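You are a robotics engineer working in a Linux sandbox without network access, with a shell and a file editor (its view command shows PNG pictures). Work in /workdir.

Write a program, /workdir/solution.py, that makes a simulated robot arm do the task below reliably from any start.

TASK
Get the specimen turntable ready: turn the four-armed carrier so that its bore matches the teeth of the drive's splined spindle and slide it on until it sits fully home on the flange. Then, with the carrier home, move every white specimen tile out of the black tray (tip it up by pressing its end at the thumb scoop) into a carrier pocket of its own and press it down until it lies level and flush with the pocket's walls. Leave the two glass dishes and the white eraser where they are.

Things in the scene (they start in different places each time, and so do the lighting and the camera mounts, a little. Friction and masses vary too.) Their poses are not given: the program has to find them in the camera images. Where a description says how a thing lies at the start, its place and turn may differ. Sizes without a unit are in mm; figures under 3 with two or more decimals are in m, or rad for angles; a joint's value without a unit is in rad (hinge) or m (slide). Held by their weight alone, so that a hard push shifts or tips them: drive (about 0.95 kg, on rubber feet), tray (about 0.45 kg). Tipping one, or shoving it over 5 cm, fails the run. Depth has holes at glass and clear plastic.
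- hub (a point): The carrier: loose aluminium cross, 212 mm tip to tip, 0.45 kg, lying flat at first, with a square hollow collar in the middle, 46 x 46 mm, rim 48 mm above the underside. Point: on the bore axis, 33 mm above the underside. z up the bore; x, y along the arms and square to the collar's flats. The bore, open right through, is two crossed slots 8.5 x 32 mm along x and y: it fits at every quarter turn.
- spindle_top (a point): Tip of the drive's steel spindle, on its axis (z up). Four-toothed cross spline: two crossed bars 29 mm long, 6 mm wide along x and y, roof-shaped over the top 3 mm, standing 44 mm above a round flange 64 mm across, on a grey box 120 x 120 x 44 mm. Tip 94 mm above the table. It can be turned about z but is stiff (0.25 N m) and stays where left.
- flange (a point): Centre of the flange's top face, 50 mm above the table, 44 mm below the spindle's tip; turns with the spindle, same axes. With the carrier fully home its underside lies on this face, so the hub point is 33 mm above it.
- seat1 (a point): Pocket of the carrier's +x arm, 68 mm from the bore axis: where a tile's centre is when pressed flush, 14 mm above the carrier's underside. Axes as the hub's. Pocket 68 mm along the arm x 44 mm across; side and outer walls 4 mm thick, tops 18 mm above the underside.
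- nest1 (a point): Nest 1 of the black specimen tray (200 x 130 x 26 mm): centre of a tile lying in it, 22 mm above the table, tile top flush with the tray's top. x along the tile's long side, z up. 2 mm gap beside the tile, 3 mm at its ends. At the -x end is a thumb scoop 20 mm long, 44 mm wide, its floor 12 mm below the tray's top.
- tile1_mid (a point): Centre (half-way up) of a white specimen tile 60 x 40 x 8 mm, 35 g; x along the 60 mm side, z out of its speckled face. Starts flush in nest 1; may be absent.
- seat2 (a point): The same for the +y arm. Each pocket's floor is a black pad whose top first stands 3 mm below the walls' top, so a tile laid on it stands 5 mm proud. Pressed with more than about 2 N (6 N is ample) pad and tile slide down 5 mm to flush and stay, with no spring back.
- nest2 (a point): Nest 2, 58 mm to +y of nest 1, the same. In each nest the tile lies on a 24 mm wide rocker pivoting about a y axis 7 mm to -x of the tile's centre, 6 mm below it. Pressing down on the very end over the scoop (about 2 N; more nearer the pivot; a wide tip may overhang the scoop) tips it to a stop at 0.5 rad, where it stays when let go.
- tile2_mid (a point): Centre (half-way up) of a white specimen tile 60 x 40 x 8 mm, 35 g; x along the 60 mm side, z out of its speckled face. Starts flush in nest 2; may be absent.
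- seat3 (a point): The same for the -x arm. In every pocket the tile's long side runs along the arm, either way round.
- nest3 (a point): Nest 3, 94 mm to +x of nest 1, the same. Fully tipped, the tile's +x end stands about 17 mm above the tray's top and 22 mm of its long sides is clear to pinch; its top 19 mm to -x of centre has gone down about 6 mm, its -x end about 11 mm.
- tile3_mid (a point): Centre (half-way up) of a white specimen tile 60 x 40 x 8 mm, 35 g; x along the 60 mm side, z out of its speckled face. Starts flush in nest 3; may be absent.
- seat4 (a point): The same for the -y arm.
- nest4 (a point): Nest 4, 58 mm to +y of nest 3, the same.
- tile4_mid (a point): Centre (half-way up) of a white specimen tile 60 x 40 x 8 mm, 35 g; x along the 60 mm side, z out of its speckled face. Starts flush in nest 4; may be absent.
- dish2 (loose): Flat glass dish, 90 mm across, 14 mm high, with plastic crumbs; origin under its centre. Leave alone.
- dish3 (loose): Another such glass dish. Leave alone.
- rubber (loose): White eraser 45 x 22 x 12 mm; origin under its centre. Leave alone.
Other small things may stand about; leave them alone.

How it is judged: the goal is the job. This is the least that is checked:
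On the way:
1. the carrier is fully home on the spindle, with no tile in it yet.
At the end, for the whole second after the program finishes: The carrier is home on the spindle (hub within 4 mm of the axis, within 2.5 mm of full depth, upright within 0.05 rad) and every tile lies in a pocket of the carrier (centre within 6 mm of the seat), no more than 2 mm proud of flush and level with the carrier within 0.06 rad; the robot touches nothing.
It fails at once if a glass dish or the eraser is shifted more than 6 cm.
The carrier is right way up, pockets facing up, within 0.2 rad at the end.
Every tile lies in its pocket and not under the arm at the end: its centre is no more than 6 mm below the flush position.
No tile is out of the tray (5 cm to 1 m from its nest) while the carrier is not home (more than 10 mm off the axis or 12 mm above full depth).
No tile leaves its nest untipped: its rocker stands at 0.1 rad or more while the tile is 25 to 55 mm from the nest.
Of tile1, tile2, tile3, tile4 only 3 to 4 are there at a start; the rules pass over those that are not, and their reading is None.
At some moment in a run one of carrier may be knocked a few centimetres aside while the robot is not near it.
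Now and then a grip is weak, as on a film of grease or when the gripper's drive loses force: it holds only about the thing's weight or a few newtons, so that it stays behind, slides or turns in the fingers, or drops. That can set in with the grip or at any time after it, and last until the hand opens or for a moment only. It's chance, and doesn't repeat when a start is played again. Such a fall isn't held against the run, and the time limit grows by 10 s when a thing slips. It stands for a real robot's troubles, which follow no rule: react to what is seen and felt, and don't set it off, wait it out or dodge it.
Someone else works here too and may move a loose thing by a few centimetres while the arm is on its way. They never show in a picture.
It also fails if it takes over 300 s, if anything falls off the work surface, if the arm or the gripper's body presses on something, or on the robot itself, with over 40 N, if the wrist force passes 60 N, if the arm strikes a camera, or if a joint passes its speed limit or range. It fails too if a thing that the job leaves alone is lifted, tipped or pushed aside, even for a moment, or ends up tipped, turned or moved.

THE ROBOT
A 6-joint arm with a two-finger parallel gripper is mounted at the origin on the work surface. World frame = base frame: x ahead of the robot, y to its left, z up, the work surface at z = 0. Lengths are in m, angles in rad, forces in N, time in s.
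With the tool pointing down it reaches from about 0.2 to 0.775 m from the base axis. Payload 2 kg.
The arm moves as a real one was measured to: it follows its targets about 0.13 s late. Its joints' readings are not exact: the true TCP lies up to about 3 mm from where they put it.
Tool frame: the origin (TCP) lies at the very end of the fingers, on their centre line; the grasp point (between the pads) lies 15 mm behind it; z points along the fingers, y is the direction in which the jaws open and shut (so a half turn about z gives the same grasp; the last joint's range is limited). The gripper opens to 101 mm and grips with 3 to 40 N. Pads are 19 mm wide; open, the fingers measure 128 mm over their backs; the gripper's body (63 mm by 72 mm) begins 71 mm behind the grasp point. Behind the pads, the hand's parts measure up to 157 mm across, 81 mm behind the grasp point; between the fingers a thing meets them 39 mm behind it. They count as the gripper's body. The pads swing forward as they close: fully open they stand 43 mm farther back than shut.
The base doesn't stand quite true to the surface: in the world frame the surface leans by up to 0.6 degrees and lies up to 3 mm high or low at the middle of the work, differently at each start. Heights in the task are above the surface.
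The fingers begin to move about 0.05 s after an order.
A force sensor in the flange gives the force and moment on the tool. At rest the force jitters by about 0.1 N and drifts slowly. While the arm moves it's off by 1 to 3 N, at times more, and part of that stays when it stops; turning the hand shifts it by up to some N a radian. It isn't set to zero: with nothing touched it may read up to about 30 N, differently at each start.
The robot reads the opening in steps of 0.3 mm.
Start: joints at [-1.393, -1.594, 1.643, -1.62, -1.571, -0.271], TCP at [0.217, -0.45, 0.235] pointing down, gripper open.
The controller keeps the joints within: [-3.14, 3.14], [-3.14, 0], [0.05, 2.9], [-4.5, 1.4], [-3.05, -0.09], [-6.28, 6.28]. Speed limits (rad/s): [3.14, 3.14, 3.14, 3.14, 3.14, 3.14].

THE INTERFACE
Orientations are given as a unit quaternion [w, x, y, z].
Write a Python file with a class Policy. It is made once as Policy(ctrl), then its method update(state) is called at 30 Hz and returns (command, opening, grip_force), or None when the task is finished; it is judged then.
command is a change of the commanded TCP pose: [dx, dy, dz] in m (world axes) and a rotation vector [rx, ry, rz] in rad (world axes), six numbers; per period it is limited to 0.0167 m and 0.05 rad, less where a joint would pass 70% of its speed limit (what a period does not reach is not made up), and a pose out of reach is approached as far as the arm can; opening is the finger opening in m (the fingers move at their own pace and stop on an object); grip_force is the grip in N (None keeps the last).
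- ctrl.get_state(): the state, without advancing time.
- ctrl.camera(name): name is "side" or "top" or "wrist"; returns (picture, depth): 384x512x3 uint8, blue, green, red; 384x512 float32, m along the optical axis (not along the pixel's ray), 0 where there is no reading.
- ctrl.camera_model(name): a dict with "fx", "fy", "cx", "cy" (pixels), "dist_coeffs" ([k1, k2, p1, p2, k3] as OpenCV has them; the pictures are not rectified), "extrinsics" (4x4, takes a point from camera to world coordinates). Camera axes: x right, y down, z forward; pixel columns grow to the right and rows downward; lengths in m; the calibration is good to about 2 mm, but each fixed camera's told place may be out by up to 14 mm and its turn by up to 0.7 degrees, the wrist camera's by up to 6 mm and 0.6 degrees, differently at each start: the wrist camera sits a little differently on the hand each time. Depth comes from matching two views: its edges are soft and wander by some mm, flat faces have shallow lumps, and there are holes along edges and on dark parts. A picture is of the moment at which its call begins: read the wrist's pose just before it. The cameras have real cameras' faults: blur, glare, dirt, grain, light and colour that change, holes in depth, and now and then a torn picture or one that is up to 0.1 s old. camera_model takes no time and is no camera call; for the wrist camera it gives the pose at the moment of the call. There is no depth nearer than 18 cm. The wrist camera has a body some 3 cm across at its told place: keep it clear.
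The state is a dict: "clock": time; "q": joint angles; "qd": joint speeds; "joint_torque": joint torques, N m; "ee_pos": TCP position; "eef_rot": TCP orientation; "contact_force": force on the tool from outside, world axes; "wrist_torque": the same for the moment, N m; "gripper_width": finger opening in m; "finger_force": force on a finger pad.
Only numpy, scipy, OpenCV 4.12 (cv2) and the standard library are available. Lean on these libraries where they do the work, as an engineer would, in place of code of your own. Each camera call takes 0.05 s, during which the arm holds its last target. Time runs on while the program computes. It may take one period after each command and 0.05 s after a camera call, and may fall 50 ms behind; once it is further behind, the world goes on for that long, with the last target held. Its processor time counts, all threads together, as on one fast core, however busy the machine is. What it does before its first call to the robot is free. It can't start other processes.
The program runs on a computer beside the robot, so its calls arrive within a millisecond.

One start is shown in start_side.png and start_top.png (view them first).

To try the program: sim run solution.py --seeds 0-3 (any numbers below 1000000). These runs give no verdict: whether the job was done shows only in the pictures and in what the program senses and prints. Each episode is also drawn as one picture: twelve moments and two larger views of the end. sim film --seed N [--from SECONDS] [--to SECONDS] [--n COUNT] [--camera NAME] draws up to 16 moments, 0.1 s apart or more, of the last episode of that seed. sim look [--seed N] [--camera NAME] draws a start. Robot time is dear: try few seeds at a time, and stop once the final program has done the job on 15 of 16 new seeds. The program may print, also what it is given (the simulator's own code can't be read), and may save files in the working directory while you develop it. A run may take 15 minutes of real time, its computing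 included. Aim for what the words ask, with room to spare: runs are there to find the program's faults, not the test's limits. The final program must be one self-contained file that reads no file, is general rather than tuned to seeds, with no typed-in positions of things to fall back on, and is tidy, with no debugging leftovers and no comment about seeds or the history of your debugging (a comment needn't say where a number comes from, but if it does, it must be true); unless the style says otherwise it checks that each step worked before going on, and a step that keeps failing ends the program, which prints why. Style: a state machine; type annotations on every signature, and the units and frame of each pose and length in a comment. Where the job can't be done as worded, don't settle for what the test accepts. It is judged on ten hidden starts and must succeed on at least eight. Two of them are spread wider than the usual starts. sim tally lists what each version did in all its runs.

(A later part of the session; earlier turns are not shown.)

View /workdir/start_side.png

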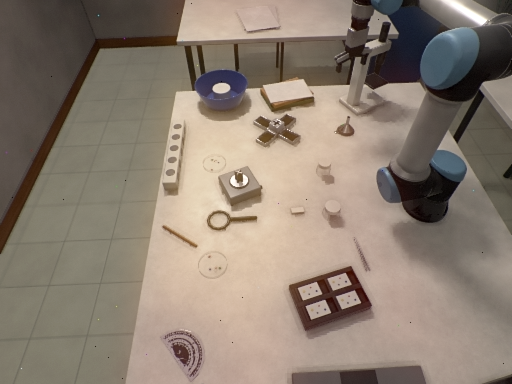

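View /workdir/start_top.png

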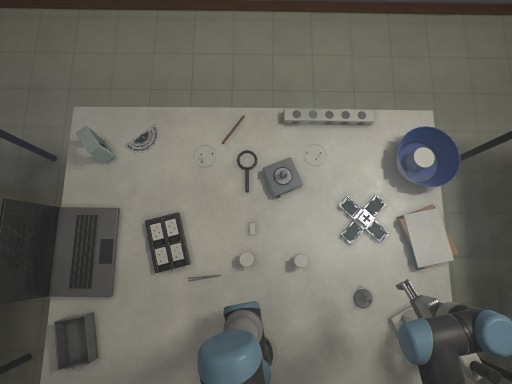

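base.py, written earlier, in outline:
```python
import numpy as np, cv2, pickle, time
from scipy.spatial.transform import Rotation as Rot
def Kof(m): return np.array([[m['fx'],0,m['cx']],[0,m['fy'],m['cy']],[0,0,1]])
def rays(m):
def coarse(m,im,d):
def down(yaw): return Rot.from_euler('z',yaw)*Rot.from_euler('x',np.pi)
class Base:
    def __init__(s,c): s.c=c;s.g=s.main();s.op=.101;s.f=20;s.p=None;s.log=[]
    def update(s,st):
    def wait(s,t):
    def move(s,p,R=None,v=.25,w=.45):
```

```bash
cd /workdir; cat > fit.py <<'E'
from base import *
import glob
from scipy.optimize import least_squares
def B(x0,x1,y0,y1,z0,z1): return [(x0+x1)/2,(y0+y1)/2,(z0+z1)/2,(x1-x0)/2,(y1-y0)/2,(z1-z0)/2]
def sd(P,b):
    b=np.array(b)/1000;q=abs(P[:,None]-b[:,:3])-b[:,3:]
    return (np.linalg.norm(np.maximum(q,0),axis=2)+np.minimum(q.max(2),0)).min(1)
def fold(P):
    a=abs(P[:,:2]);return np.c_[a.max(1),a.min(1),P[:,2]]
def carrier(P):
    P=fold(P)
    return np.maximum(sd(P,[B(-106,106,-26,26,0,18),B(-23,23,-23,23,0,48)]),-sd(P,[B(34,102,-22,22,15,40),B(-16,16,-4.25,4.25,-10,60)]))
def drive(P): return sd(P,[B(-60,60,-60,60,0,44)])
def spindle(P):
    P=fold(P);return np.maximum(sd(P,[B(-14.5,14.5,-3,3,40,94)]),(P[:,1]+P[:,2]-.094)*.707)
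def tray(P): return sd(P,[B(-100,100,-65,65,0,26)])
def cloud(m,d):
    T=m['extrinsics'];return ((rays(m)*d[...,None])@T[:3,:3].T+T[:3,3])[d>0]
def loc(P,x): return (P-x[:3])@(Rot.from_euler('zxy',x[[5,3,4]])).as_matrix()
def fit(f,P,x,zmin):
    x=np.array(x,float)
    for g in (.02,.008,.003):
        L=loc(P,x);Q=P[(L[:,2]>zmin)&(abs(f(L))<g)];Q=Q[::len(Q)//4000+1]
        r=least_squares(lambda x:f(loc(Q,x)),x,loss='soft_l1',f_scale=g/5);x=r.x
    return x,r.fun.std()
if __name__=='__main__':
  for k,f in enumerate(sorted(glob.glob('d/w_*'))):
    o=pickle.load(open(f,'rb'));acc={}
    for n,(m,im,d,st) in o['w']:
        if n=='f':
            print(st['ee_pos'],st['gripper_width'],m['extrinsics'][:3,3],st['finger_force']);continue
        P=cloud(m,d);c=o['C'][n]
        A=np.c_[P[:,:2]-c[1:3],np.ones(len(P))];pl=np.zeros(3)
        for t in (.012,.005,.002):
            kk=abs(P[:,2]-A@pl)<t;pl=np.linalg.lstsq(A[kk],P[kk,2],rcond=None)[0]
        x,s=fit(globals()[n],P,[c[1],c[2],pl[2],0,0,c[3]],.007)
        print(n,x*1000,round(s*1000,2),'plane',pl*1000,(P[kk,2]-A[kk]@pl).std()*1000)
        acc.setdefault(n,[]).append(loc(P,x))
        if n=='drive':
            L=loc(P,x);Q=P[(L[:,2]>.06)&(np.hypot(L[:,0],L[:,1])<.025)];z=(Q[:,0]-x[0])+1j*(Q[:,1]-x[1])
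            y,s=fit(spindle,Q,[*x[:5],np.angle((z**4).sum())/4],.055);print('    sp',(y[:3]+Rot.from_euler('zxy',y[[5,3,4]]).apply([0,0,.09]))*1000,y[5],s,(x[:3]+Rot.from_euler('zxy',x[[5,3,4]]).apply([0,0,.09]))*1000)
    if k==0:
        out=[]
        for n,L in acc.items():
            L=np.vstack(L)*1000;L=L[abs(L[:,:2]).max(1)<109];L=L[np.argsort(L[:,2])]
            H=np.zeros((220,220));H[(L[:,1]+110).astype(int),(L[:,0]+110).astype(int)]=L[:,2]
            out.append(cv2.resize(cv2.applyColorMap(np.clip(H/(95 if n=='drive' else 30)*255,0,255).astype('uint8'),cv2.COLORMAP_TURBO),None,fx=3,fy=3,interpolation=0))
            y0={'tray':29,'carrier':0,'drive':0}[n];S=L[abs(L[:,1]-y0)<12]
            print(n,[(x,round(float(np.median(S[abs(S[:,0]-x)<1,2])),1)) for x in range(-106,107,2)])
        cv2.imwrite('m.png',np.hstack(out))
E
python3 fit.py
```

View /workdir/m.png

```text
carrier [573.0105 299.2232   2.8434  10.5755   1.7326 311.0539] 0.91 plane [-1.8404 11.4917  3.1583] 0.7128934387030392
carrier [572.4123 291.3401   2.8709   6.9938  -3.9944 313.7988] 0.92 plane [4.6233 6.0001 3.2262] 0.7214345338345903
carrier [572.1973 292.1965   2.9497   7.2215  -4.906  314.5008] 0.78 plane [4.3061 6.1359 3.2263] 0.6808202912574464
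carrier [579.8348 290.9466   2.7038  14.3711  -8.1303 312.1613] 0.96 plane [ 9.6219 12.4966  3.1165] 0.7176529169706934
drive [ 553.7727   92.376     1.6426    9.3005  -10.571  1261.8131] 0.88 plane [11.0305 11.3238  1.3169] 0.7578345907341097
    sp [550.9242  91.7742  91.5417] -0.12405174020013197 0.0006186547330194513 [552.8213  91.5389  91.6337]
drive [ 544.2607   91.8494    1.677     4.6343   -5.135  1256.6799] 0.9 plane [5.701  5.265  1.4095] 0.7576336354227868
    sp [544.1304  92.5251  91.5457] -0.13464640198475578 0.0006432361090086546 [543.7986  91.4323  91.6749]
drive [ 543.885    92.0493    1.7293    5.512    -5.4429 1257.1233] 0.83 plane [5.7177 5.1339 1.4412] 0.7159629333379574
    sp [543.9966  93.0454  91.8151] -0.12364010029023509 0.0005877871774393103 [543.3951  91.5532  91.7266]
drive [ 543.6826  101.6533    1.8123    9.9652    0.6966 1257.309 ] 0.89 plane [-0.4008 10.3333  1.38  ] 0.7600299637748624
    sp [545.0688  99.9713  91.6336] -0.13521068158023522 0.0006531350545029972 [543.7453 100.7564  91.8078]
tray [ 547.2599 -280.4008   -1.1841    6.6283   -1.4097 2708.7581] 0.87 plane [ 1.1735  7.1274 -1.0548] 0.7258465192590011
tray [ 545.4144 -288.466    -1.4091    2.9459   -8.7863 2719.5741] 0.92 plane [ 7.4713  2.1106 -1.0729] 0.7252084457197623
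tray [ 545.658  -287.953    -1.2873    2.6329   -9.066  2706.0615] 0.88 plane [ 7.3087  1.9866 -0.9795] 0.6820494269064865
tray [ 555.5683 -289.3983   -1.3361    8.4808  -12.0875 2708.0452] 0.93 plane [12.8434  8.4359 -1.1202] 0.7201931712686913
[ 0.5575 -0.2729  0.17  ] 0.070096 [ 0.5546 -0.1741  0.3432] 0.0
[ 0.5575 -0.2729  0.17  ] 0.045832 [ 0.5546 -0.1741  0.3432] 0.0
[ 0.5575 -0.2729  0.17  ] 0.040103 [ 0.5546 -0.1741  0.3432] 0.0
[ 0.5575 -0.2729  0.17  ] -0.0 [ 0.5546 -0.1741  0.3432] 0.0
carrier [(-106, 16.4), (-104, 17.5), (-102, 13.5), (-100, 10.6), (-98, 11.3), (-96, 13.4), (-94, 14.9), (-92, 15.3), (-90, 15.3), (-88, 15.2), (-86, 15.2), (-84, 15.3), (-82, 15.2), (-80, 15.3), (-78, 15.3), (-76, 15.2), (-74, 15.3), (-72, 15.1), (-70, 15.0), (-68, 15.1), (-66, 15.0), (-64, 15.1), (-62, 15.1), (-60, 15.0), (-58, 15.1), (-56, 15.0), (-54, 15.1), (-52, 15.1), (-50, 15.2), (-48, 15.3), (-46, 15.2), (-44, 15.3), (-42, 15.0), (-40, 13.7), (-38, 5.7), (-36, 4.9), (-34, 13.7), (-32, 18.0), (-30, 18.3), (-28, 18.4), (-26, 18.5), (-24, 26.3), (-22, 47.3), (-20, 48.0), (-18, 48.1), (-16, 46.5), (-14, 47.4), (-12, 47.7), (-10, 47.8), (-8, 47.9), (-6, 46.5), (-4, 38.6), (-2, 34.6), (0, 37.4), (2, 40.9), (4, 43.3), (6, 47.0), (8, 47.8), (10, 47.7), (12, 47.8), (14, 47.8), (16, 47.9), (18, 48.1), (20, 48.1), (22, 46.0), (24, 30.2), (26, 18.3), (28, 18.3), (30, 18.2), (32, 18.0), (34, 12.3), (36, 4.8), (38, 5.8), (40, 11.2), (42, 14.5), (44, 14.9), (46, 14.9), (48, 14.9), (50, 15.0), (52, 15.1), (54, 15.1), (56, 15.0), (58, 15.1), (60, 15.1), (62, 15.1), (64, 15.1), (66, 15.1), (68, 15.2), (70, 15.2), (72, 15.1), (74, 15.1), (76, 15.1), (78, 15.0), (80, 15.0), (82, 15.0), (84, 15.0), (86, 15.1), (88, 15.2), (90, 15.2), (92, 15.1), (94, 14.9), (96, 11.2), (98, 4.6), (100, 5.4), (102, 13.6), (104, 18.0), (106, 16.2)]
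drive [(-106, -0.3), (-104, -0.3), (-102, -0.5), (-100, -0.3), (-98, -0.4), (-96, -0.4), (-94, -0.4), (-92, -0.4), (-90, -0.5), (-88, -0.6), (-86, -0.4), (-84, -0.4), (-82, -0.5), (-80, -0.5), (-78, -0.5), (-76, -0.4), (-74, -0.1), (-72, -0.3), (-70, -0.5), (-68, -0.3), (-66, -0.2), (-64, -0.3), (-62, 0.4), (-60, 26.8), (-58, 42.0), (-56, 43.3), (-54, 43.8), (-52, 43.9), (-50, 44.0), (-48, 44.1), (-46, 43.9), (-44, 44.0), (-42, 44.0), (-40, 44.0), (-38, 44.1), (-36, 44.4), (-34, 44.8), (-32, 45.7), (-30, 48.4), (-28, 49.8), (-26, 50.0), (-24, 50.1), (-22, 50.1), (-20, 50.1), (-18, 50.0), (-16, 50.3), (-14, 59.0), (-12, 55.2), (-10, 71.5), (-8, 70.7), (-6, 73.2), (-4, 85.0), (-2, 90.0), (0, 92.7), (2, 92.1), (4, 89.5), (6, 89.9), (8, 82.5), (10, 73.6), (12, 71.5), (14, 68.7), (16, 51.1), (18, 50.1), (20, 50.0), (22, 49.8), (24, 49.9), (26, 50.1), (28, 50.0), (30, 49.5), (32, 47.8), (34, 45.4), (36, 44.7), (38, 44.3), (40, 44.1), (42, 44.1), (44, 44.0), (46, 44.0), (48, 44.0), (50, 44.1), (52, 44.1), (54, 44.1), (56, 43.8), (58, 43.2), (60, 38.1), (62, 4.0), (64, -0.6), (66, -0.3), (68, -0.3), (70, -0.4), (72, -0.2), (74, -0.3), (76, -0.6), (78, -0.5), (80, -0.6), (82, -0.3), (84, -0.1), (86, -0.2), (88, -0.3), (90, -0.3), (92, -0.4), (94, -0.4), (96, 0.1), (98, 1.0), (100, 5.5), (102, 11.7), (104, 11.7), (106, 7.7)]
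tray [(-106, 0.0), (-104, 0.1), (-102, 0.1), (-100, 0.6), (-98, 15.1), (-96, 25.7), (-94, 26.1), (-92, 26.1), (-90, 26.0), (-88, 25.9), (-86, 26.0), (-84, 26.1), (-82, 26.2), (-80, 25.9), (-78, 25.1), (-76, 25.8), (-74, 26.1), (-72, 26.2), (-70, 26.1), (-68, 26.2), (-66, 26.2), (-64, 26.2), (-62, 26.3), (-60, 26.2), (-58, 26.1), (-56, 26.1), (-54, 26.1), (-52, 26.1), (-50, 26.2), (-48, 26.2), (-46, 26.2), (-44, 26.2), (-42, 26.3), (-40, 26.2), (-38, 26.3), (-36, 26.2), (-34, 26.2), (-32, 26.2), (-30, 26.3), (-28, 26.4), (-26, 26.2), (-24, 26.2), (-22, 26.0), (-20, 26.0), (-18, 25.4), (-16, 21.3), (-14, 15.0), (-12, 14.0), (-10, 14.2), (-8, 14.3), (-6, 14.4), (-4, 14.3), (-2, 14.3), (0, 14.2), (2, 14.1), (4, 14.2), (6, 19.6), (8, 25.6), (10, 25.8), (12, 25.7), (14, 25.3), (16, 23.6), (18, 24.8), (20, 25.8), (22, 26.1), (24, 26.1), (26, 26.1), (28, 26.1), (30, 26.2), (32, 26.4), (34, 26.3), (36, 26.3), (38, 26.3), (40, 26.3), (42, 26.3), (44, 26.3), (46, 26.2), (48, 26.1), (50, 26.2), (52, 26.2), (54, 26.2), (56, 26.2), (58, 26.1), (60, 26.1), (62, 26.1), (64, 26.1), (66, 26.2), (68, 26.1), (70, 26.1), (72, 26.1), (74, 26.1), (76, 25.8), (78, 25.3), (80, 21.7), (82, 18.0), (84, 15.4), (86, 14.8), (88, 14.4), (90, 14.3), (92, 14.1), (94, 14.3), (96, 14.3), (98, 14.5), (100, 19.1), (102, 21.2), (104, 23.2), (106, 19.9)]
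carrier [ 548.7264 -161.6961    4.8623    7.9106  -15.1467  553.7852] 0.91 plane [13.0923  8.998   5.0701] 0.719859270139135
carrier [ 547.8577 -167.1502    4.8597   16.3297   -4.6322  551.8607] 0.9 plane [ 2.815  15.8499  5.051 ] 0.7226015192616588
carrier [ 547.9975 -167.2146    4.968    15.9462   -4.5683  550.9682] 0.81 plane [ 2.8757 15.6589  5.1298] 0.6809854942207874
carrier [ 553.2179 -167.9194    4.8868    5.2074    2.9635  554.1078] 0.9 plane [-3.6798  5.9233  5.0172] 0.7182402022271378
drive [ 562.777    41.0198    6.5486    6.7924    4.6749 1213.9465] 0.87 plane [-4.5757  7.0815  6.0675] 0.7620101723863095
    sp [562.1223  41.121   96.6449] 0.18693619369947745 0.0005654231076339277 [563.1977  40.4084  96.5455]
drive [ 556.356    41.567     6.585    17.9265    0.5465 1203.7996] 0.86 plane [ 1.8172 17.3162  6.115 ] 0.755878483081989
    sp [557.0396  41.1958  96.3491] 0.196768499911984 0.0006308402778069852 [556.4052  39.9537  96.5705]
drive [ 556.3975   41.4178    6.6105   18.2877   -0.9828 1204.7647] 0.82 plane [ 2.0007 17.2228  6.1784] 0.7160753959091991
    sp [556.8923  41.1284  96.5033] 0.18002474552732098 0.0005707025137135723 [556.309   39.772   96.5954]
drive [ 557.1546   48.2271    6.5021   11.5949  -12.4524 1209.4364] 0.88 plane [12.0873 10.757   6.1223] 0.7538966010190341
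    sp [557.1394  46.5658  96.459 ] 0.15931205008654528 0.0005983841601260356 [556.034   47.1836  96.489 ]
tray [517.6527 378.7416   8.0719  11.8515 -10.1623  63.2976] 0.9 plane [ 9.7369 12.6449  8.3243] 0.730427671201674
tray [515.4655 372.5421   8.1195  19.5393  -0.0859  63.4561] 0.9 plane [-0.5312 19.3427  8.3551] 0.7217404539183
tray [515.9403 372.3184   8.1395  20.1523   0.1795  67.3393] 0.83 plane [-0.7388 19.3098  8.3595] 0.6844837809149368
tray [521.8138 372.3818   8.1884   9.1669   6.6545  65.0166] 0.9 plane [-7.2439  8.92    8.3011] 0.7193487028003123
[0.5325 0.3921 0.17  ] 0.070096 [0.5296 0.4909 0.3433] 0.0
[0.5325 0.3921 0.17  ] 0.045832 [0.5296 0.4909 0.3433] 0.0
[0.5325 0.3921 0.17  ] 0.040103 [0.5296 0.4909 0.3433] 0.0
[0.5325 0.3921 0.17  ] -0.0 [0.5296 0.4909 0.3433] 0.0
carrier [ 505.5893  206.4308    2.6368    5.292     3.7895 1426.4636] 0.91 plane [-3.2378  6.4389  3.0398] 0.7130632527191811
carrier [ 500.8562  206.8876    2.5239    6.8518    7.0668 1429.1398] 0.9 plane [-8.1773  6.2892  2.9725] 0.7190028774036834
carrier [ 500.9346  207.0204    2.5731    7.2015    7.6171 1428.6561] 0.81 plane [-8.1887  6.4265  2.9062] 0.6781921394340031
carrier [ 500.1801  202.067     2.4857    4.3269    8.472  1425.7024] 0.95 plane [-8.1699  1.6782  2.93  ] 0.7153134699217102
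drive [613.1094   2.1522   2.636   -0.3751   5.737  382.3225] 0.9 plane [-6.5583  0.2167  2.3293] 0.7633376327197082
    sp [614.0873   3.4226  92.5328] 0.011644190707804964 0.0007160528023251203 [613.6257   2.186   92.6345]
drive [614.7472   6.9638   2.5209   4.5631   5.052  380.9842] 0.88 plane [-6.5929  5.0411  2.3691] 0.7644917592298803
    sp [615.0644   7.9045  92.4753] 0.029365063776855972 0.0006773230090136274 [615.2019   6.5531  92.5188]
drive [614.4152   8.0072   2.491    4.9347   6.5928 376.5   ] 0.85 plane [-6.5826  4.9853  2.3396] 0.7226589943124571
    sp [615.1564   7.7388  92.5603] 0.027017042046319807 0.0005806123978244922 [615.0085   7.5631  92.4879]
drive [619.8754   8.0684   2.7684   6.6077   2.8354 384.0423] 0.91 plane [-1.7492  4.9288  2.4547] 0.7597796213445356
    sp [620.1349   7.0639  92.4788] 0.00405303011429207 0.0005622753280894225 [620.1306   7.4737  92.7661]
tray [ 566.292  -202.8194    2.6769    3.0953    0.3542  567.7234] 0.93 plane [-0.6985  2.9949  2.9555] 0.7234637285812041
tray [ 559.8756 -203.8727    2.5178    3.8435    4.3762  565.1764] 0.9 plane [-5.5423  3.3505  2.8767] 0.7166740672703201
tray [ 560.0519 -204.4945    2.5611    2.9698    4.9183  560.0688] 0.82 plane [-5.4811  3.2484  2.8168] 0.6736808147624826
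tray [ 559.435  -208.8552    2.5571   -0.7253    5.8543  563.2429] 0.9 plane [-5.5797 -1.4255  2.8566] 0.7193233279108641
[ 0.5475 -0.1779  0.17  ] 0.070096 [ 0.5446 -0.0791  0.3433] 0.0
[ 0.5475 -0.1779  0.17  ] 0.045832 [ 0.5446 -0.0791  0.3433] 0.0
[ 0.5475 -0.1779  0.17  ] 0.040103 [ 0.5446 -0.0791  0.3433] 0.0
[ 0.5475 -0.1779  0.17  ] -0.0 [ 0.5446 -0.0791  0.3433] 0.0
```

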